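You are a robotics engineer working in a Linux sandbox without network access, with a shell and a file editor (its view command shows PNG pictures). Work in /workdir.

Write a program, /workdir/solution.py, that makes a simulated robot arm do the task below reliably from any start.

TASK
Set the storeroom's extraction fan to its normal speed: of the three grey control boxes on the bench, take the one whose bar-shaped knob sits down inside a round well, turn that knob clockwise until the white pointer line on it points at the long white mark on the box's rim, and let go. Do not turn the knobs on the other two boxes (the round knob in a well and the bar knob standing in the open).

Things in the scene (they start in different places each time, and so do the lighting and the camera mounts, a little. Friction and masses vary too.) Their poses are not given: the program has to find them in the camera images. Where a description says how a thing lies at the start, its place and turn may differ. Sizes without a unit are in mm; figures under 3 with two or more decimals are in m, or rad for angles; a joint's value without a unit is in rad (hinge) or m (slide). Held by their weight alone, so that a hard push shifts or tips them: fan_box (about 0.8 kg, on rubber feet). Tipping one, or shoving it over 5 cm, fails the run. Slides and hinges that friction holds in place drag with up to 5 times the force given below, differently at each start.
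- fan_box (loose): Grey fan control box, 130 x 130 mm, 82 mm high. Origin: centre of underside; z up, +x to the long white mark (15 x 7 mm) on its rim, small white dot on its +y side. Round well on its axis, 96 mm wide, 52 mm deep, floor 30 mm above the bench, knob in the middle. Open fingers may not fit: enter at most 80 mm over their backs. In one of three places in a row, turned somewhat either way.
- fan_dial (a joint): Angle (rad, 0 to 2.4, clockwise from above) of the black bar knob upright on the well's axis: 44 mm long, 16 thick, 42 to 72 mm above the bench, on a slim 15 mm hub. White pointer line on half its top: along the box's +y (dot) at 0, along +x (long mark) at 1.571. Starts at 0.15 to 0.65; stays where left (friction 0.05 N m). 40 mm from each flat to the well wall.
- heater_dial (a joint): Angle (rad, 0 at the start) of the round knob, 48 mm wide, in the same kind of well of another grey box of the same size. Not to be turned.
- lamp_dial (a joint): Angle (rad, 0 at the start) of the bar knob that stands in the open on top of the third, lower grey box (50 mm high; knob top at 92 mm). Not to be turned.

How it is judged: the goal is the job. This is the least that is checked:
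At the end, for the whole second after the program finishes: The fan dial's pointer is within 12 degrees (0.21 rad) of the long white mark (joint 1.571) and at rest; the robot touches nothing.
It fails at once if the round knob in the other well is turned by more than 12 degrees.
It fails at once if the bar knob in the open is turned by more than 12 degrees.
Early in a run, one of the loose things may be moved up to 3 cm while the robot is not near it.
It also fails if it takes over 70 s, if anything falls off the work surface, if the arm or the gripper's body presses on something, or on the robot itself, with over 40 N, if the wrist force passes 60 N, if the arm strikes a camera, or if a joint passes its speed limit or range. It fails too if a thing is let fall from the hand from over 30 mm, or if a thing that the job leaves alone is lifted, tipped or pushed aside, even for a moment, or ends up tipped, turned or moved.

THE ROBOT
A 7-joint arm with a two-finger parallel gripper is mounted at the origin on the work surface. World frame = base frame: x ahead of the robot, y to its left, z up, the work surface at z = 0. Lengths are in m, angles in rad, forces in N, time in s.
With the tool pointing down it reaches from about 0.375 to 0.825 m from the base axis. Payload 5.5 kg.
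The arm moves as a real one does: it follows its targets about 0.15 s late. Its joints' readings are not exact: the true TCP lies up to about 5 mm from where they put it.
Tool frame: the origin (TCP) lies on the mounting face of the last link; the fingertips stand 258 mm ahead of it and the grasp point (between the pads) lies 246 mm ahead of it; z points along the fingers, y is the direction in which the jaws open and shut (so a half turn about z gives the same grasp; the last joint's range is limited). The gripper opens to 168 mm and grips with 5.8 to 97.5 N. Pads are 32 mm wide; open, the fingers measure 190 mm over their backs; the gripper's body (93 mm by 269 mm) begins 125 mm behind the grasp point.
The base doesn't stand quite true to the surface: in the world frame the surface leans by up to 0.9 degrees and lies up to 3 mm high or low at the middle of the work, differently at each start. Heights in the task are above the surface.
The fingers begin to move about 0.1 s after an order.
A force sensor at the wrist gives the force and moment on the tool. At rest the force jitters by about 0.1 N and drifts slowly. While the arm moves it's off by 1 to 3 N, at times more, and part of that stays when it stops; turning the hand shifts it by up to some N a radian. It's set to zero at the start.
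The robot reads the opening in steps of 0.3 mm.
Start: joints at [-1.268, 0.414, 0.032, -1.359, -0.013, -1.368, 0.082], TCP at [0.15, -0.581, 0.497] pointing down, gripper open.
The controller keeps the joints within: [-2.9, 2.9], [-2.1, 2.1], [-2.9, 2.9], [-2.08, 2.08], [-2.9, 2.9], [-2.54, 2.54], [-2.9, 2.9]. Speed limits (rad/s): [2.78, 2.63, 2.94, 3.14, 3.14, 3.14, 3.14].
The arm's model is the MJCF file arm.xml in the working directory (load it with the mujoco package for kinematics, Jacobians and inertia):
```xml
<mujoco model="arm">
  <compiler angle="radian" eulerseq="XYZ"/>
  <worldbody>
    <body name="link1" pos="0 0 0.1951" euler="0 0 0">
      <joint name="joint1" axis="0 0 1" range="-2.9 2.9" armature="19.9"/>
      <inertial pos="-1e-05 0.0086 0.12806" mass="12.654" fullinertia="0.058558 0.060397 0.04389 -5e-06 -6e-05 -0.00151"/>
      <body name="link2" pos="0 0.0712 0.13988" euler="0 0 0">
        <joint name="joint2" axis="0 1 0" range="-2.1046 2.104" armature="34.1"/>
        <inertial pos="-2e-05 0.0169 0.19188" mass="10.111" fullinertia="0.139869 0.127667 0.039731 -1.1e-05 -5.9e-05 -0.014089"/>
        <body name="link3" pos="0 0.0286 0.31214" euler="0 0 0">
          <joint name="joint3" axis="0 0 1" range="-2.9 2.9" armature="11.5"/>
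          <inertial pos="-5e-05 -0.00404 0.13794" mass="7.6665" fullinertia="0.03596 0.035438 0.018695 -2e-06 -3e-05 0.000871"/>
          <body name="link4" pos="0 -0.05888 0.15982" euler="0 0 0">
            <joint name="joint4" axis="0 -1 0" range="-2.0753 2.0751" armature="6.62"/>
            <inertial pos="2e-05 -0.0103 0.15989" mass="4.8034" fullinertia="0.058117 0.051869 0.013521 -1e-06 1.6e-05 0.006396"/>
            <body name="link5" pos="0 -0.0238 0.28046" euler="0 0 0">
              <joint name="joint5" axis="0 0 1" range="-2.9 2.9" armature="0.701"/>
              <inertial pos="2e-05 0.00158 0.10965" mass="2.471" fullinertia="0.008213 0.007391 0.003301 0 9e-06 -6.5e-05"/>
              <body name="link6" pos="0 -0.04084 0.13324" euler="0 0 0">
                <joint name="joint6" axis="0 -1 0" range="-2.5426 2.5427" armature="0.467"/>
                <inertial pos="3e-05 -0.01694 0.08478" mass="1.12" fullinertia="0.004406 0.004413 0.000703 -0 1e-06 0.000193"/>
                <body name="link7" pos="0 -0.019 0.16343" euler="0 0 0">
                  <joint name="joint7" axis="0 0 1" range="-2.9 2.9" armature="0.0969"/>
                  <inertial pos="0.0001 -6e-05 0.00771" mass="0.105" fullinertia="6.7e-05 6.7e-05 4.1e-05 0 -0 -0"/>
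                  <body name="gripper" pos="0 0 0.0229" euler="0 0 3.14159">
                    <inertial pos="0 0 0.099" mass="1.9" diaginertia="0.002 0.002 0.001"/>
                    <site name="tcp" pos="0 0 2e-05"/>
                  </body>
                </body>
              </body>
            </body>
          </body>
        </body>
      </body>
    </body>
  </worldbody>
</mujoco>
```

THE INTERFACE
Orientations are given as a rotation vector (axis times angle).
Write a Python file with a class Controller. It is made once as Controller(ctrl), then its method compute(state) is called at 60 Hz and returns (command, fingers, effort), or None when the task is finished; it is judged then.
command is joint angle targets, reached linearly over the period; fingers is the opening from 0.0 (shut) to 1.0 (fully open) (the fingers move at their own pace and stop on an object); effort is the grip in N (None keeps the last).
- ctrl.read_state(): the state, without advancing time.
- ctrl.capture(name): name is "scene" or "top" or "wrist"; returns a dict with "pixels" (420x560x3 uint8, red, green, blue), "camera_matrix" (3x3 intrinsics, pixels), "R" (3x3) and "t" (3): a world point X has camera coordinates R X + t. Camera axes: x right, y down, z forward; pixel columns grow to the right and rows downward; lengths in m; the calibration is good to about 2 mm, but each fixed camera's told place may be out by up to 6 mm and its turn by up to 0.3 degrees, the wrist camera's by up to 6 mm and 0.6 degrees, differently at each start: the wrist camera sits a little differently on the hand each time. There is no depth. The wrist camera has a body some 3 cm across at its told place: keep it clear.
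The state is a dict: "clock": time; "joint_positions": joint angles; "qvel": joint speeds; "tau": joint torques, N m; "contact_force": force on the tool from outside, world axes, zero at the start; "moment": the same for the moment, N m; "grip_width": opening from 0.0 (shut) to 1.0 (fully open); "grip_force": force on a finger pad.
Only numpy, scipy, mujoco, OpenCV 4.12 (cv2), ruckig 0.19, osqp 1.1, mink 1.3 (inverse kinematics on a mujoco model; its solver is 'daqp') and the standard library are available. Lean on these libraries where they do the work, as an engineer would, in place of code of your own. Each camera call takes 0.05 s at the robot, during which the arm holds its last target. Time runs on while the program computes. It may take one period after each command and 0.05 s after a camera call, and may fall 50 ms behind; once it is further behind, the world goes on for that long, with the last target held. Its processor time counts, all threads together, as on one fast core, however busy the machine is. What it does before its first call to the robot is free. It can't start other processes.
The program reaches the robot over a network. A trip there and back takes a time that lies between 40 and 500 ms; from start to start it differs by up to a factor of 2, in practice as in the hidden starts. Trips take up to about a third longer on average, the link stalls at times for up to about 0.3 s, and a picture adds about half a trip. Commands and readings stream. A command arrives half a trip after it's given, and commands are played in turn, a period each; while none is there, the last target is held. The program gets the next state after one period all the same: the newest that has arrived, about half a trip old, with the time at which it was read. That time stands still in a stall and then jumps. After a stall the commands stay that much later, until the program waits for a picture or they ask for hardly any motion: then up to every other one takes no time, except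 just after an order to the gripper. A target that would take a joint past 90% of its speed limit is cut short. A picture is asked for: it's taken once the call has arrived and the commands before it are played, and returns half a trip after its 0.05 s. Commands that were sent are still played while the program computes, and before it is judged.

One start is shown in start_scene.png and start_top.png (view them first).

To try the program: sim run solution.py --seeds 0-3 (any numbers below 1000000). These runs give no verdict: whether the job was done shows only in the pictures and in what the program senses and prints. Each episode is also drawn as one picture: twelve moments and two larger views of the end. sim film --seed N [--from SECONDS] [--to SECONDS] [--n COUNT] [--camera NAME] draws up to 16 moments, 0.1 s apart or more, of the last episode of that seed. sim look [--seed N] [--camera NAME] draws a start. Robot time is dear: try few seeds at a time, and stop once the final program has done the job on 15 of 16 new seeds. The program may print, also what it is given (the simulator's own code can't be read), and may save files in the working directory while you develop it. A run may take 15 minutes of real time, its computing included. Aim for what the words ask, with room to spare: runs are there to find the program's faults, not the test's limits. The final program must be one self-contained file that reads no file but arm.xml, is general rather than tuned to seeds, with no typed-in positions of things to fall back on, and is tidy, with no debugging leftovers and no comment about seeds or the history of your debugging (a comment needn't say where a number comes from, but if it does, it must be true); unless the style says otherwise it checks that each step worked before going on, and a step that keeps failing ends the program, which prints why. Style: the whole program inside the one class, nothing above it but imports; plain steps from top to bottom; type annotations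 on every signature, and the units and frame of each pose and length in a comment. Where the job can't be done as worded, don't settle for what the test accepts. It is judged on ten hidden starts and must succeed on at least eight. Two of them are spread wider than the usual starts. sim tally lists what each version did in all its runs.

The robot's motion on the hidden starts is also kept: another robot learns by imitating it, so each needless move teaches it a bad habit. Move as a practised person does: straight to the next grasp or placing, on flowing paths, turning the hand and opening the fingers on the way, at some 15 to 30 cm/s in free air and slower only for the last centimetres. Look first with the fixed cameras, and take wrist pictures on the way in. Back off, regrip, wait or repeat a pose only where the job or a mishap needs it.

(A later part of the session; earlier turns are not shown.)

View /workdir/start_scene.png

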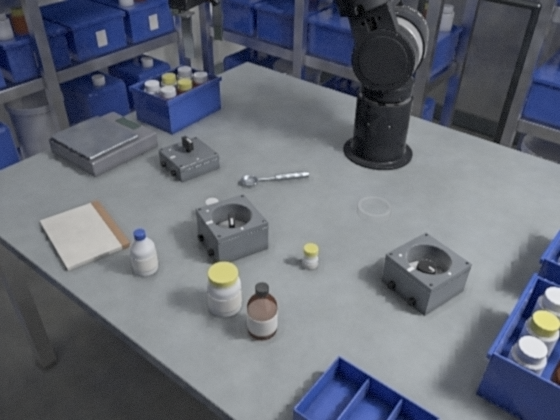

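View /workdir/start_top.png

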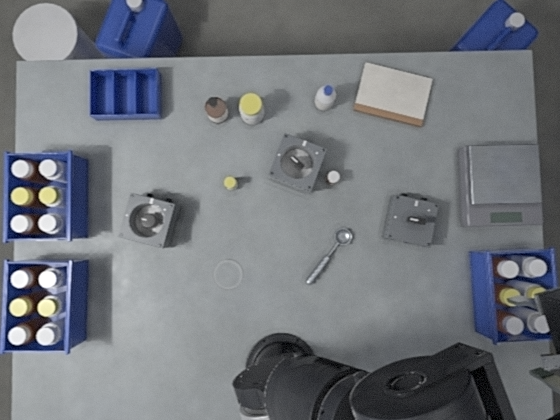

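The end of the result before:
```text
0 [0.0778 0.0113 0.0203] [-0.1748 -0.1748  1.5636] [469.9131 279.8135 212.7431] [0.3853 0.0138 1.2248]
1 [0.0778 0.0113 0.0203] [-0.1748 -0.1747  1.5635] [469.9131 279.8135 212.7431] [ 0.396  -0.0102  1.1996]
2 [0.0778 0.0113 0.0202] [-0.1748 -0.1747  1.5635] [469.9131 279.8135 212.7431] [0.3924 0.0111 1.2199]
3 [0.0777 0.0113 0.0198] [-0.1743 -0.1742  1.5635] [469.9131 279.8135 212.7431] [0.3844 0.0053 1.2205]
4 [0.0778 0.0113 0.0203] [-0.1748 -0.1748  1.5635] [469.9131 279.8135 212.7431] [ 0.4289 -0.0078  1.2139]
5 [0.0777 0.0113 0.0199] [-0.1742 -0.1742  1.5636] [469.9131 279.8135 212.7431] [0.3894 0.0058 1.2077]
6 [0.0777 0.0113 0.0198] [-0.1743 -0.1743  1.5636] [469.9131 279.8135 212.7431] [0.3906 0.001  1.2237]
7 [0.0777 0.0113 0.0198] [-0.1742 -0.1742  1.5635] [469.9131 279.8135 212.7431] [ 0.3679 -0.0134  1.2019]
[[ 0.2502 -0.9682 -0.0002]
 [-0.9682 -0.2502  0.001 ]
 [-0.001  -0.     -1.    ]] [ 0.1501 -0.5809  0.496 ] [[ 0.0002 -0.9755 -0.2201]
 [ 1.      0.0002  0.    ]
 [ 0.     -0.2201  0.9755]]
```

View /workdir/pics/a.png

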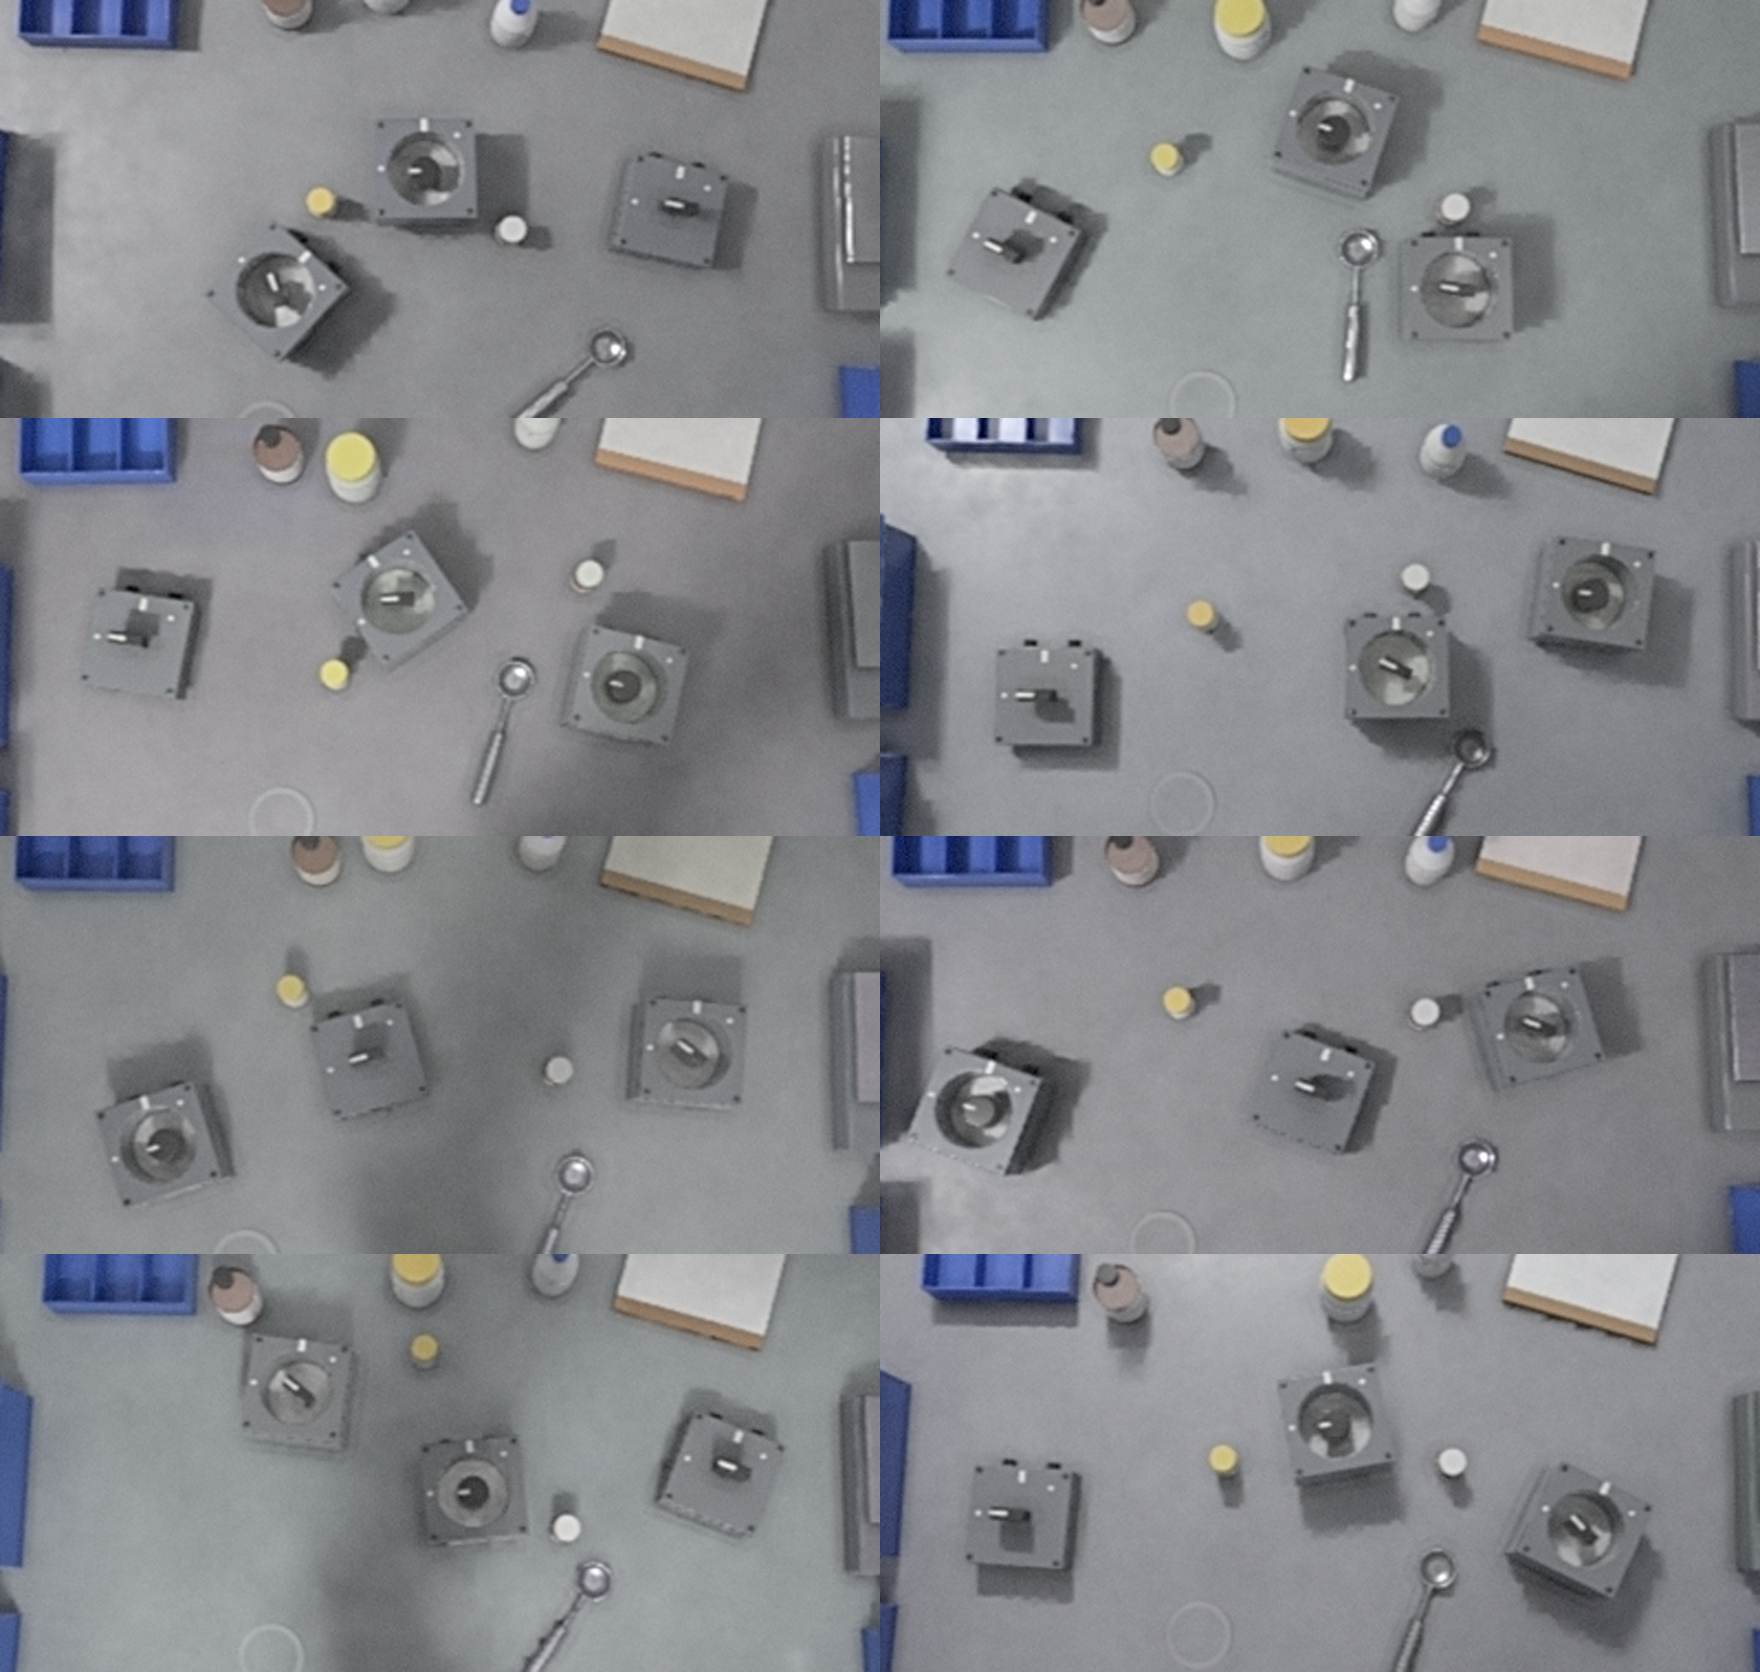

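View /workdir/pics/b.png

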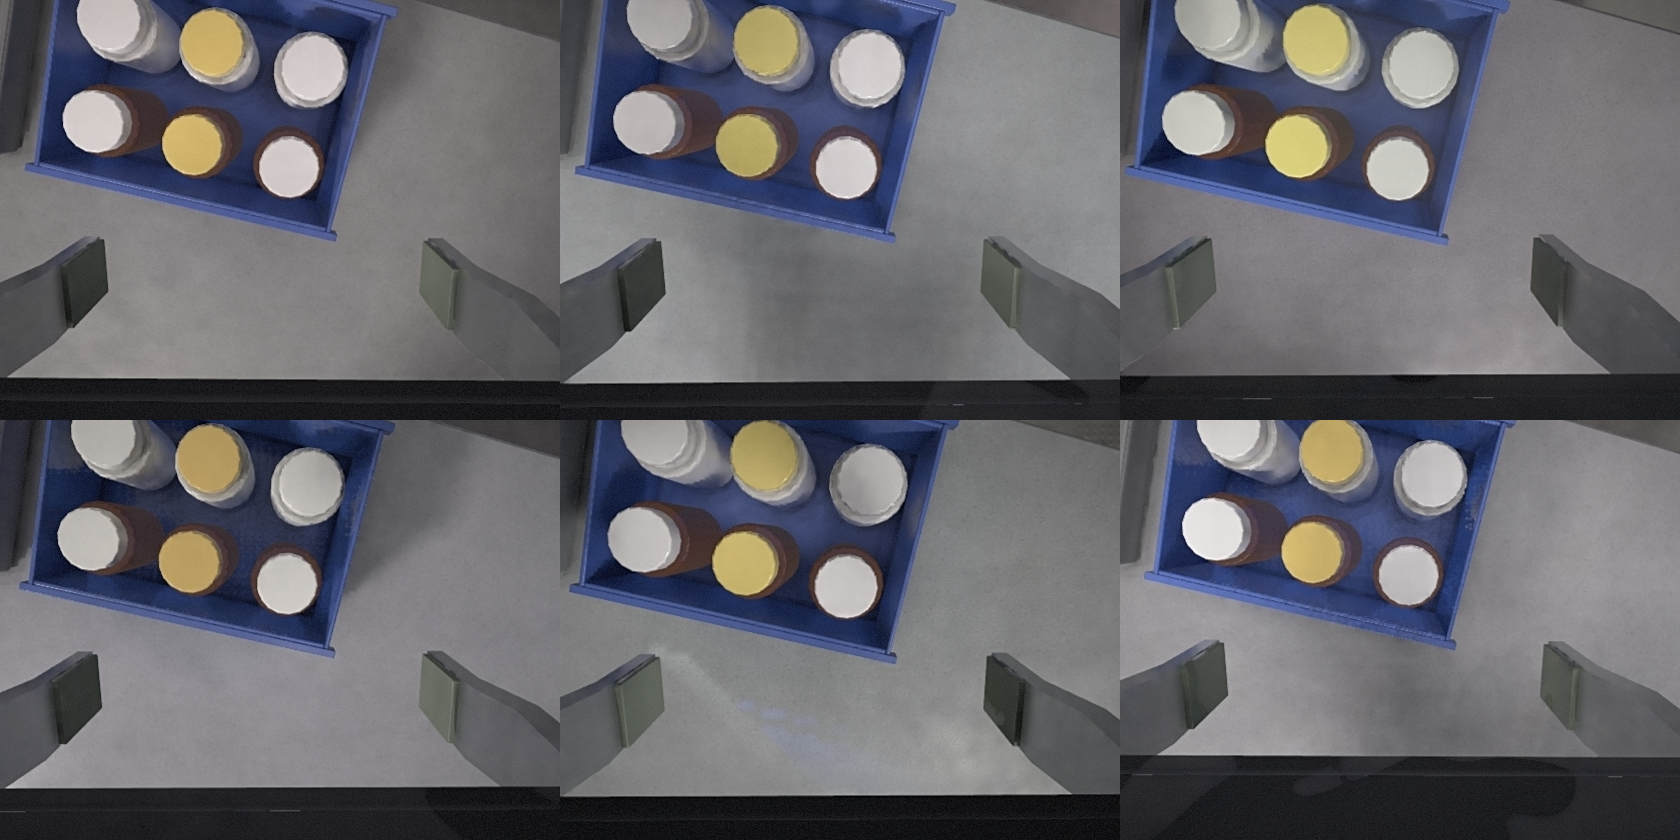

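```bash
cd /workdir; cat > dev/top1.py <<'E'
import pickle, cv2, numpy as np, time, glob
def warp(shot,c,yaw,half,res,z):
    hx,hy=(half,half) if np.isscalar(half) else half
    n=(int(round(2*hx/res))+1,int(round(2*hy/res))+1)
    ca,sa=np.cos(yaw),np.sin(yaw)
    ex=np.array([ca,sa,0]);ey=np.array([-sa,ca,0])
    o=np.array([c[0],c[1],z])-hx*ex-hy*ey
    H=shot['camera_matrix']@np.column_stack([shot['R']@ex*res,shot['R']@ey*res,shot['R']@o+shot['t']])
    g=cv2.cvtColor(shot['pixels'],cv2.COLOR_RGB2GRAY).astype(np.float32)
    return cv2.warpPerspective(g,H,n,flags=cv2.INTER_CUBIC|cv2.WARP_INVERSE_MAP,borderMode=cv2.BORDER_REPLICATE)
F=np.array([[56,56,-1],[56,-56,-1],[-56,56,-1],[-56,-56,-1],[56,0,1],[0,56,1],[43,-43,1]],float)
def find(shot):
    res=.002
    g=np.log(np.maximum(warp(shot,(.55,0),0,(.35,.6),res,.082),0)+10)
    r=cv2.GaussianBlur(g,(0,0),1.0)-cv2.GaussianBlur(g,(0,0),3)
    r=np.clip(r,-.08,.08)
    best=np.full(g.shape,-9.,np.float32);arg=np.zeros(g.shape+(2,))
    P=50;rp=np.pad(r,P)
    for sc in (1,.972):
      for yaw in np.radians(np.arange(-70,71,2)):
        ca,sa=np.cos(yaw),np.sin(yaw);s=0
        for x,y,w in F:
            u=int(round(sc*(ca*x-sa*y)/2));v=int(round(sc*(sa*x+ca*y)/2))
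            s=s+w*rp[P+v:P+v+g.shape[0],P+u:P+u+g.shape[1]]
        m=s>best;best[m]=s[m];arg[m]=yaw,sc
    out=[]
    for i in range(5):
        v,u=np.unravel_index(best.argmax(),best.shape)
        out.append((.2+u*res,-.6+v*res,*arg[v,u],best[v,u]));cv2.circle(best,(int(u),int(v)),55,-9,-1)
    return np.array(out)
if __name__=='__main__':
    np.set_printoptions(precision=3,suppress=True)
    rows=[]
    for k in range(8):
        d=pickle.load(open(f'data/p0_{k}.pkl','rb'));t=time.time();o=find(d['top']);print(k,time.time()-t);print(o)
        rows.append(np.vstack([warp(d['top'],b[:2],b[2],.075,.0007,.082) for b in o[:3]]))
    cv2.imwrite('pics/a.png',np.clip(np.hstack(rows)*1.2,0,255))
E
python dev/top1.py
```

View /workdir/pics/a.png

```text
0 0.6016051769256592
[[ 0.59   0.     0.035  1.     0.56 ]
 [ 0.432  0.192 -0.733  1.     0.56 ]
 [ 0.82   0.46  -1.187  0.972  0.541]
 [ 0.54  -0.32  -0.209  0.972  0.534]
 [ 0.82  -0.304 -0.07   1.     0.423]]
1 0.5911903381347656
[[ 0.434 -0.196  0.     1.     0.56 ]
 [ 0.644 -0.042 -0.349  1.     0.56 ]
 [ 0.484  0.37  -0.489  0.972  0.53 ]
 [ 0.824  0.414 -0.105  1.     0.513]
 [ 0.76   0.306 -0.803  0.972  0.455]]
2 0.6147677898406982
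[[ 0.452 -0.248 -0.244  1.     0.56 ]
 [ 0.572  0.044  0.593  1.     0.56 ]
 [ 0.52   0.384 -0.175  0.972  0.509]
 [ 0.726  0.496 -0.489  0.972  0.461]
 [ 0.822  0.39   1.222  0.972  0.452]]
3 0.6059019565582275
[[ 0.568 -0.354 -0.14   1.     0.56 ]
 [ 0.466 -0.094  0.     1.     0.56 ]
 [ 0.806  0.388 -0.14   1.     0.56 ]
 [ 0.42   0.36   0.     0.972  0.525]
 [ 0.684 -0.37  -0.105  1.     0.455]]
4 0.6092798709869385
[[ 0.538 -0.346 -0.07   1.     0.56 ]
 [ 0.41   0.336  0.349  1.     0.56 ]
 [ 0.522  0.072  0.279  0.972  0.531]
 [ 0.802  0.392  0.175  0.972  0.486]
 [ 0.816 -0.306 -0.07   1.     0.431]]
5 0.6147234439849854
[[ 0.544 -0.302  0.244  1.     0.56 ]
 [ 0.466 -0.004 -0.384  0.972  0.528]
 [ 0.448  0.378  1.047  0.972  0.486]
 [ 0.832  0.442  1.117  0.972  0.48 ]
 [ 0.384  0.508 -0.349  0.972  0.478]]
6 0.6246535778045654
[[ 0.506 -0.042  0.105  1.     0.56 ]
 [ 0.638  0.19  -0.105  1.     0.56 ]
 [ 0.534 -0.36  -0.384  0.972  0.537]
 [ 0.802  0.41  -0.14   1.     0.475]
 [ 0.812 -0.302 -0.07   1.     0.455]]
7 0.6238291263580322
[[ 0.458 -0.332 -0.454  1.     0.56 ]
 [ 0.588 -0.014  0.209  1.     0.56 ]
 [ 0.78   0.382  0.489  0.972  0.56 ]
 [ 0.454  0.388 -0.035  0.972  0.56 ]
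 [ 0.812  0.49  -0.349  1.     0.471]]
[ WARN:0@4.964] global loadsave.cpp:1063 imwrite_ Unsupported depth image for selected encoder is fallbacked to CV_8U.
```

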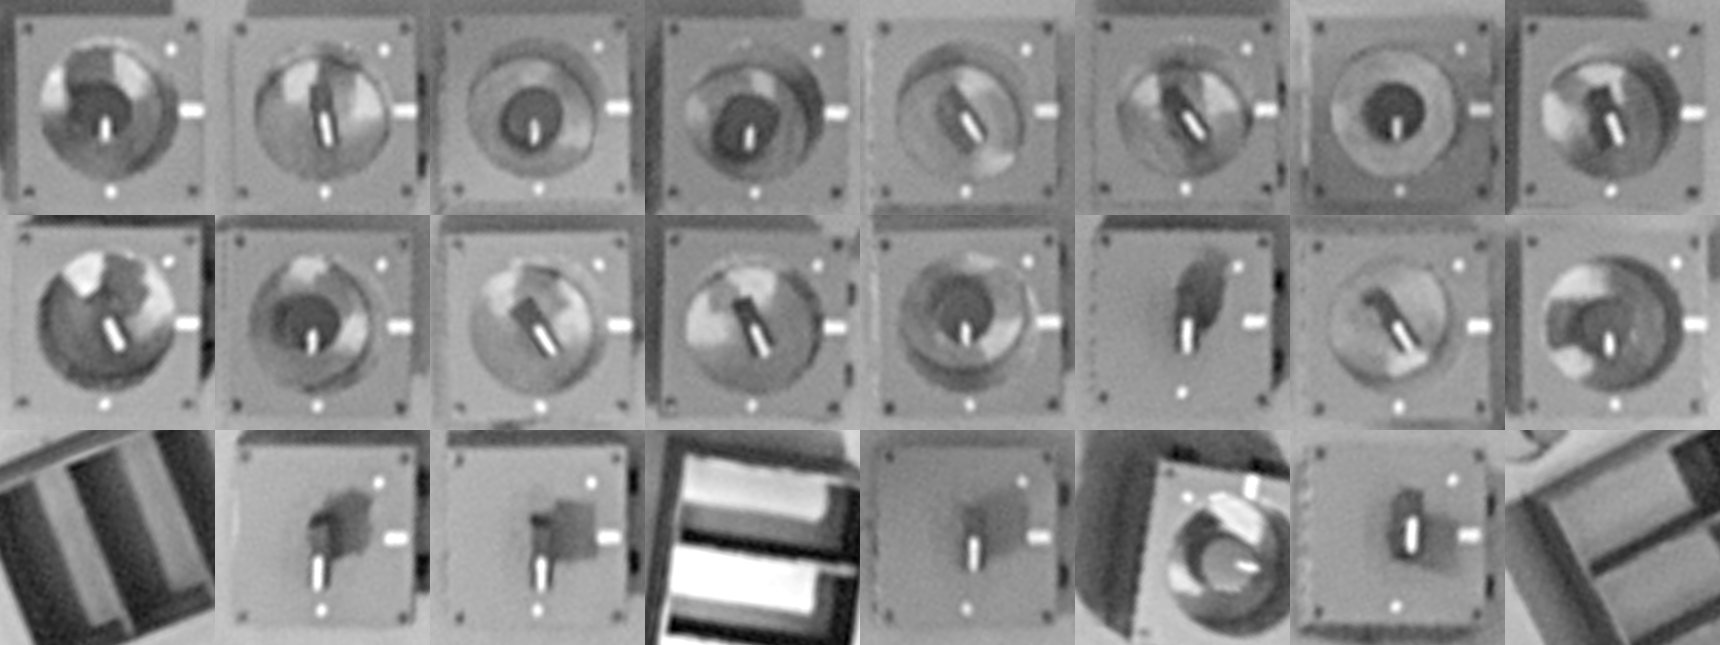

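```bash
cd /workdir; cat > dev/v1.py <<'E'
import pickle, cv2, numpy as np, mujoco
m=mujoco.MjModel.from_xml_path('arm.xml'); dd=mujoco.MjData(m)
T=[]
for k in range(4):
    d=pickle.load(open(f'data/p0_{k}.pkl','rb'));w=d['wrist']
    dd.qpos[:]=d['state']['joint_positions']; mujoco.mj_kinematics(m,dd)
    R=dd.site_xmat[0].reshape(3,3);p=dd.site_xpos[0]
    r=[]
    for x0,sg in((30,-1),(395,1)):
        im=cv2.resize(w['pixels'][220:345,x0:x0+85,::-1],None,fx=5,fy=5,interpolation=cv2.INTER_CUBIC)
        im=np.clip(im*1.5,0,255).astype(np.uint8)
        for x in(-.016,.016):
            for z in (.258,.234):
                u=w['camera_matrix']@(w['R']@(R@[x,sg*.084,z]+p)+w['t']);u=u[:2]/u[2]
                cv2.circle(im,(int((u[0]-x0+.5)*5),int((u[1]-220+.5)*5)),3,(0,0,255),-1)
        r.append(im)
    T.append(np.hstack(r))
cv2.imwrite('pics/a.png',np.vstack([np.hstack(T[:2]),np.hstack(T[2:])]))
E
python dev/v1.py; python -c "
import mink,inspect;print(inspect.signature(mink.solve_ik),inspect.signature(mink.FrameTask),inspect.signature(mink.ConfigurationLimit),inspect.signature(mink.PostureTask))"
```

View /workdir/pics/a.png

```text
(configuration: mink.configuration.Configuration, tasks: Sequence[mink.tasks.task.BaseTask], dt: float, solver: str, damping: float = 1e-12, safety_break: bool = False, limits: Optional[Sequence[mink.limits.limit.Limit]] = None, constraints: Optional[Sequence[mink.tasks.task.Task]] = None, **kwargs) -> numpy.ndarray (frame_name: 'str | int', frame_type: 'str', position_cost: 'npt.ArrayLike', orientation_cost: 'npt.ArrayLike', gain: 'float' = 1.0, lm_damping: 'float' = 0.0) (model: mujoco._structs.MjModel, gain: float = 0.95, min_distance_from_limits: float = 0.0) (model: 'mujoco.MjModel', cost: 'npt.ArrayLike', gain: 'float' = 1.0, lm_damping: 'float' = 0.0)
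```

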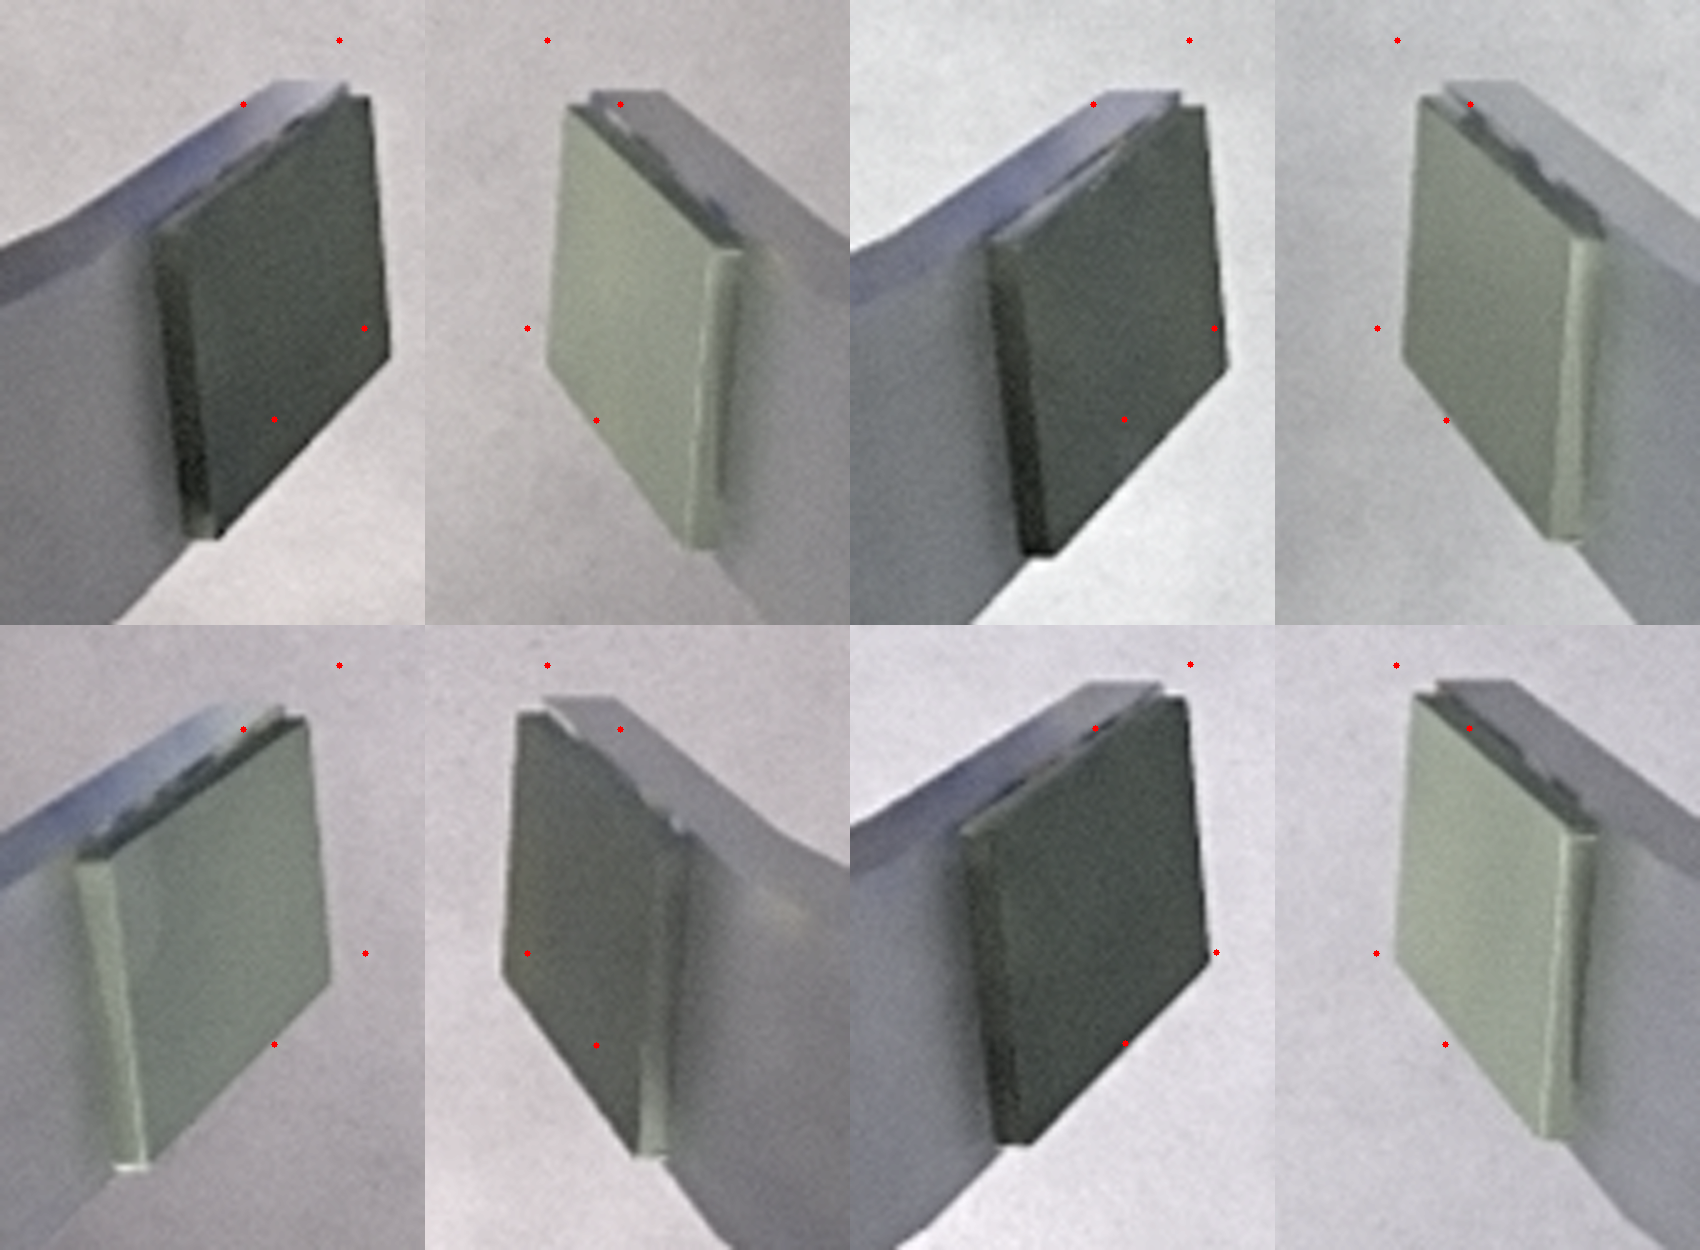

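```bash
cd /workdir; cat > dev/probe1.py <<'E'
import numpy as np, pickle, time, os, mujoco, mink
from scipy.spatial.transform import Rotation as Ro
FAN={0:(.432,.192,-.733),1:(.434,-.196,0),2:(.572,.044,.593),3:(.466,-.094,0),4:(.538,-.346,-.07),5:(.544,-.302,.244),6:(.638,.19,-.105),7:(.458,-.332,-.454)}
class Controller:
    def __init__(s, ctrl):
        s.c=ctrl; s.m=mujoco.MjModel.from_xml_path('arm.xml'); s.cfg=mink.Configuration(s.m)
        s.task=mink.FrameTask('tcp','site',1,.3); s.post=mink.PostureTask(s.m,np.array([0,0,.01,0,.01,0,0])); s.post.set_target(np.zeros(7))
        s.g=s.run(); s.log=[]; s.w=1.
    def compute(s, st):
        s.st=st; r=next(s.g,None)
        if r: s.log.append((st,r))
        return r
    def ik(s,p,yaw):
        R=Ro.from_euler('z',yaw).as_matrix()@np.diag([1,-1,-1.])
        s.task.set_target(mink.SE3.from_rotation_and_translation(mink.SO3.from_matrix(R),p+[0,0,.258]))
        for i in range(2): s.cfg.integrate_inplace(mink.solve_ik(s.cfg,[s.task,s.post],1,'daqp',1e-6),1)
        return s.cfg.q.copy()
    def go(s,b,T,w):
        a=s.pose;w0=s.w
        pa=np.array([np.hypot(*a[:2]),np.arctan2(a[1],a[0]),a[2],a[3]]);pb=np.array([np.hypot(*b[:2]),np.arctan2(b[1],b[0]),b[2],b[3]])
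        for u in np.r_[np.linspace(0,1,int(T*60)),np.ones(15)]:
            u=u**3*(10-15*u+6*u*u);p=pa+(pb-pa)*u;s.w=w0+(w-w0)*u
            yield s.ik(np.array([p[0]*np.cos(p[1]),p[0]*np.sin(p[1]),p[2]]),p[3]),s.w,30
        s.pose=np.array(b)
    def run(s):
        top=s.c.capture('top'); shots=[(s.c.capture('wrist'),s.c.read_state())]
        k=[k for k in range(8) if np.allclose(pickle.load(open(f'/workdir/data/p0_{k}.pkl','rb'))['top']['t'],top['t'])][0]
        x,y,yaw=FAN[k]; print(k)
        s.cfg.update(s.st['joint_positions']); T=s.cfg.get_transform_frame_to_world('tcp','site').as_matrix()
        s.pose=np.r_[T[:3,3]-[0,0,.258],np.arctan2(T[1,0],T[0,0])]
        a=yaw+1.15
        for back,z,ya,w,T in ((.045,.15,a,40,3.),(0,.15,a,40,.7),(0,.15,a-1.15,40,1.),(0,.15,a-2.4,40,1.),(0,.15,a-3.2,168,1.),(0,.23,a-3.2,0,1.)):
            yield from s.go([x-back*np.cos(a),y-back*np.sin(a),z,ya],T,w/168)
            shots.append((s.c.capture('wrist'),s.c.read_state()))
        pickle.dump(dict(shots=shots,log=s.log,top=top,box=FAN[k]),open(f'/workdir/data/p1_{k}.pkl','wb'))
E
sim run dev/probe1.py --seeds 0-2; ls data pics
cat > dev/v2.py <<'E'
import pickle,cv2,numpy as np,glob
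rows=[]
for f in sorted(glob.glob('data/p1_*')):
    d=pickle.load(open(f,'rb'));rows.append(np.vstack([d['shots'][i][0]['pixels'][...,::-1] for i in (1,2,3,6)]))
cv2.imwrite('pics/a.png',np.hstack(rows))
E
python dev/v2.py
```

View /workdir/pics/a.png

```text
seed 0: ran (14.74 s)
  peaks (forces smoothed over 0.04 s; joint_speed as a share of its limit): {'wrist_N': 1.59, 'joint_speed': 0.71}
  printed:
    1
seed 1: ran (15.59 s)
  peaks (forces smoothed over 0.04 s; joint_speed as a share of its limit): {'wrist_N': 1.44, 'joint_speed': 0.71}
  printed:
    2
seed 2: ran (15.08 s)
  peaks (forces smoothed over 0.04 s; joint_speed as a share of its limit): {'wrist_N': 1.82, 'joint_speed': 0.91}
  printed:
    0
seed 0 drawn, picture: /workdir/pics/film_11_0.png
seed 1 drawn, picture: /workdir/pics/film_11_1.png
seed 2 drawn, picture: /workdir/pics/film_11_2.png
3 run
data:
p0_0.pkl
p0_1.pkl
p0_2.pkl
p0_3.pkl
p0_4.pkl
p0_5.pkl
p0_6.pkl
p0_7.pkl
p1_0.pkl
p1_1.pkl
p1_2.pkl

pics:
a.png
b.png
film_11_0.png
film_11_1.png
film_11_2.png
look_1.png
look_2.png
look_3.png
look_4.png
```

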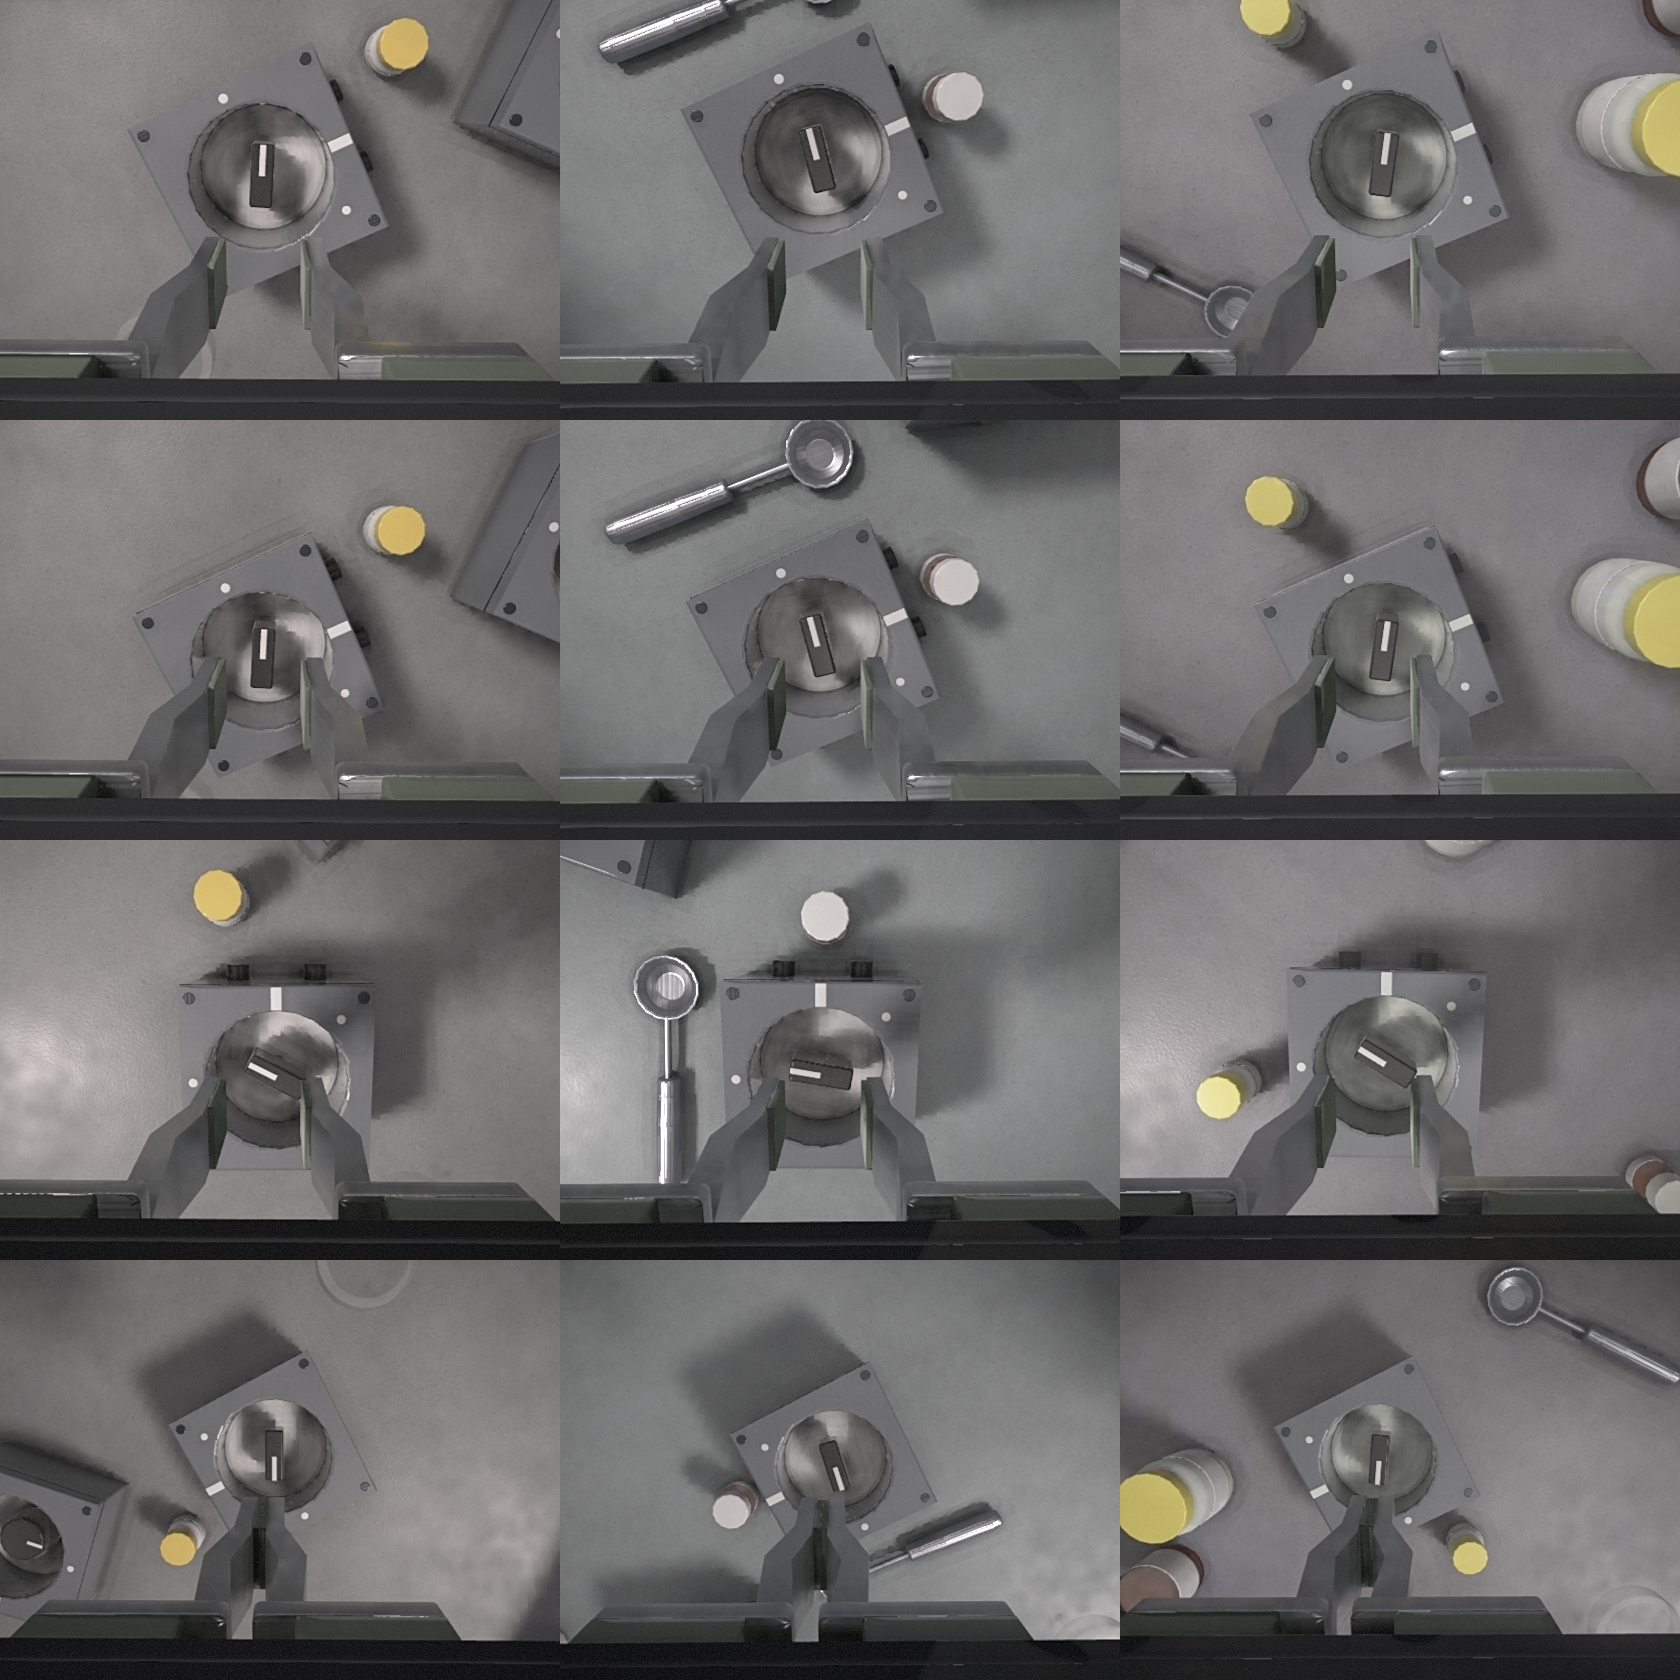

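```bash
cd /workdir; cat > dev/ba.py <<'E'
import pickle,cv2,numpy as np,glob,sys,mujoco
sys.path.insert(0,'dev')
from top1 import warp
from scipy.optimize import least_squares
from scipy.spatial.transform import Rotation as Ro
np.set_printoptions(precision=2,suppress=True,linewidth=150)
m=mujoco.MjModel.from_xml_path('arm.xml'); dd=mujoco.MjData(m)
def fk(q):
    dd.qpos[:]=q; mujoco.mj_kinematics(m,dd);return dd.site_xmat[0].reshape(3,3).copy(),dd.site_xpos[0].copy()
F=np.array([[57,57,-1],[57,-57,-1],[-57,57,-1],[-57,-57,-1],[56.5,0,1],[0,56.5,1],[43,-43,1]],float)
def tm(i):
    x,y=np.meshgrid(*[np.arange(-36,37)*.25]*2)
    if i==4: return cv2.GaussianBlur(((abs(x)<7.5)&(abs(y)<3.5)).astype(np.float32),(0,0),2)[8:-8]
    return cv2.GaussianBlur((np.hypot(x,y)<(4 if i<4 else 3.2)).astype(np.float32)*np.float32(F[i,2]),(0,0),2)[12:-12,12:-12]
obs=[];D=[];pics=[]
for f in sorted(glob.glob('data/p1_*')):
    d=pickle.load(open(f,'rb'));D.append(d);x,y,yaw=d['box'];Rb=Ro.from_euler('z',yaw).as_matrix()
    w,st=d['shots'][0];R,p=fk(st['joint_positions']);Rm=R.T@w['R'].T;pm=R.T@(-w['R'].T@w['t']-p);d['mount']=Rm,pm
    row=[]
    for w,st in d['shots'][1:]:
        R,p=fk(st['joint_positions']);print(R.T@(-w['R'].T@w['t']-p)*1000,st['grip_width']*168,st['contact_force'])
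        row.append(warp(w,(x,y),yaw,.08,.0006,.082))
        for i in range(7):
            c=np.array([x,y,.082])+Rb@[F[i,0]/1e3,F[i,1]/1e3,0]
            g=warp(w,c,yaw,.02,.00025,.082);s=cv2.matchTemplate(g,tm(i),cv2.TM_CCOEFF_NORMED)
            _,v,_,l=cv2.minMaxLoc(s)
            if v>.8:
                X=c+Rb@[(l[0]-(s.shape[1]-1)/2)*.00025,(l[1]-(s.shape[0]-1)/2)*.00025,0]
                u=w['camera_matrix']@(w['R']@X+w['t']);obs.append((len(D)-1,i,u[:2]/u[2],w))
    pics.append(np.hstack(row))
cv2.imwrite('pics/a.png',np.clip(np.vstack(pics)*1.2,0,255).astype(np.uint8))
def res(p,usek=1):
    r=[];Fe=p[36:50].reshape(7,2)/1e3
    for k,i,u,w in obs:
        a=p[12*k:12*k+12];x,y,yaw=D[k]['box']
        X=np.array([x,y,.082])+a[:3]/1e3+Ro.from_rotvec(np.radians(a[3:6])).apply(Ro.from_euler('z',yaw).apply([*Fe[i],0.0005]))
        c=w['R']@X+w['t'];Rm,pm=D[k]['mount']
        Xt=Rm@c+pm
        c=Rm.T@Ro.from_rotvec(np.radians(a[9:12])).inv().apply(Xt-pm-a[6:9]/1e3)
        n=c[:2]/c[2];n=n*(1+usek*p[50]*(n@n));K=w['camera_matrix']
        r+=list(n*K[0,0]+K[:2,2]-u)
    r+=[Fe[:4,0].sum()*1e4,Fe[:4,1].sum()*1e4,Fe[4,1]*1e4]
    for k in range(3): r+=[p[12*k+8]*.05,p[12*k+11]*.3]
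    return np.array(r)
for usek in(0,1):
    s=least_squares(res,np.r_[np.zeros(36),F[:,:2].ravel(),0],loss='cauchy',f_scale=.5,args=(usek,))
    print(len(obs),np.median(abs(s.fun)),(abs(s.fun)>1.5).sum(),s.cost);print(s.x[:36].reshape(3,12));print(s.x[36:50].reshape(7,2).T,s.x[50])
    pickle.dump(s.x,open(f'data/ba{usek}.pkl','wb'))
E
python dev/ba.py
```

View /workdir/pics/a.png

View /workdir/pics/film_11_0.png

```text
[77.85 11.8  20.29] 40.11641221374045 [-0.61  2.46  0.14]
[77.51 11.24 20.59] 40.11641221374045 [-1.03  2.24 -0.11]
[78.01 11.25 20.24] 40.11641221374045 [0.12 0.96 0.1 ]
[77.81 11.05 20.26] 40.11641221374045 [-0.95 -0.92  0.05]
[77.61 12.85 21.94] 168.04007633587787 [-1.95 -1.14  0.35]
[77.83 11.43 20.63] 0.5610687022900763 [-2.26 -1.05 -0.11]
[77.55 11.37 20.26] 40.11641221374045 [ -6.95 -12.18  -0.32]
[77.77 11.23 20.26] 40.11641221374045 [ -6.81 -11.91  -0.21]
[77.78 11.08 20.26] 40.11641221374045 [-7.77 -3.93 -0.2 ]
[77.91 11.3  20.27] 40.11641221374045 [-0.55 -0.02 -0.23]
[77.8  11.14 20.26] 168.04007633587787 [ 4.11 -2.76 -0.1 ]
[77.78 11.4  20.51] 0.5610687022900763 [ 4.41 -2.89 -0.12]
[77.15 11.31 20.18] 40.11641221374045 [-5.7   7.84  0.17]
[77.76 11.26 20.24] 40.11641221374045 [-5.64  8.08 -0.13]
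[77.88 10.89 20.26] 40.11641221374045 [-0.15  8.17  0.02]
[77.79 11.06 20.26] 40.11641221374045 [1.94 2.53 0.11]
[77.78 11.16 20.25] 168.04007633587787 [-0.54 -0.43  0.02]
[77.74 11.42 20.55] 0.5610687022900763 [-0.61 -0.07 -0.16]
104 0.07289840920827828 0 2.0412319935136125
[[-9.3  -0.58  0.44  0.65  0.14  1.54  5.14 -2.77 -0.28  0.19 -0.05 -0.74]
 [-4.56  3.51  2.42  0.68  0.25  0.18  3.72 -4.5   0.01 -0.47  0.09 -0.17]
 [ 3.95 -2.67 -0.82  0.    0.94 -0.24  2.57  2.09  0.02 -0.11  0.16 -0.32]]
[[ 57.24  56.31 -56.29 -57.26  56.09   0.22  42.16]
 [ 56.38 -57.14  57.15 -56.39   0.    56.71 -42.56]] 19.025902249130187
104 0.07500462196412627 0 2.0405719364008092
[[-9.3  -0.58  0.38  0.65  0.14  1.55  5.15 -2.77 -0.28  0.19 -0.05 -0.74]
 [-4.56  3.51  2.35  0.68  0.25  0.19  3.73 -4.5   0.01 -0.47  0.09 -0.17]
 [ 3.95 -2.67 -0.89  0.    0.94 -0.24  2.58  2.1   0.02 -0.11  0.16 -0.32]]
[[ 57.25  56.32 -56.29 -57.27  56.1    0.22  42.16]
 [ 56.38 -57.14  57.15 -56.39   0.    56.72 -42.57]] 0.0020160768143071056
```

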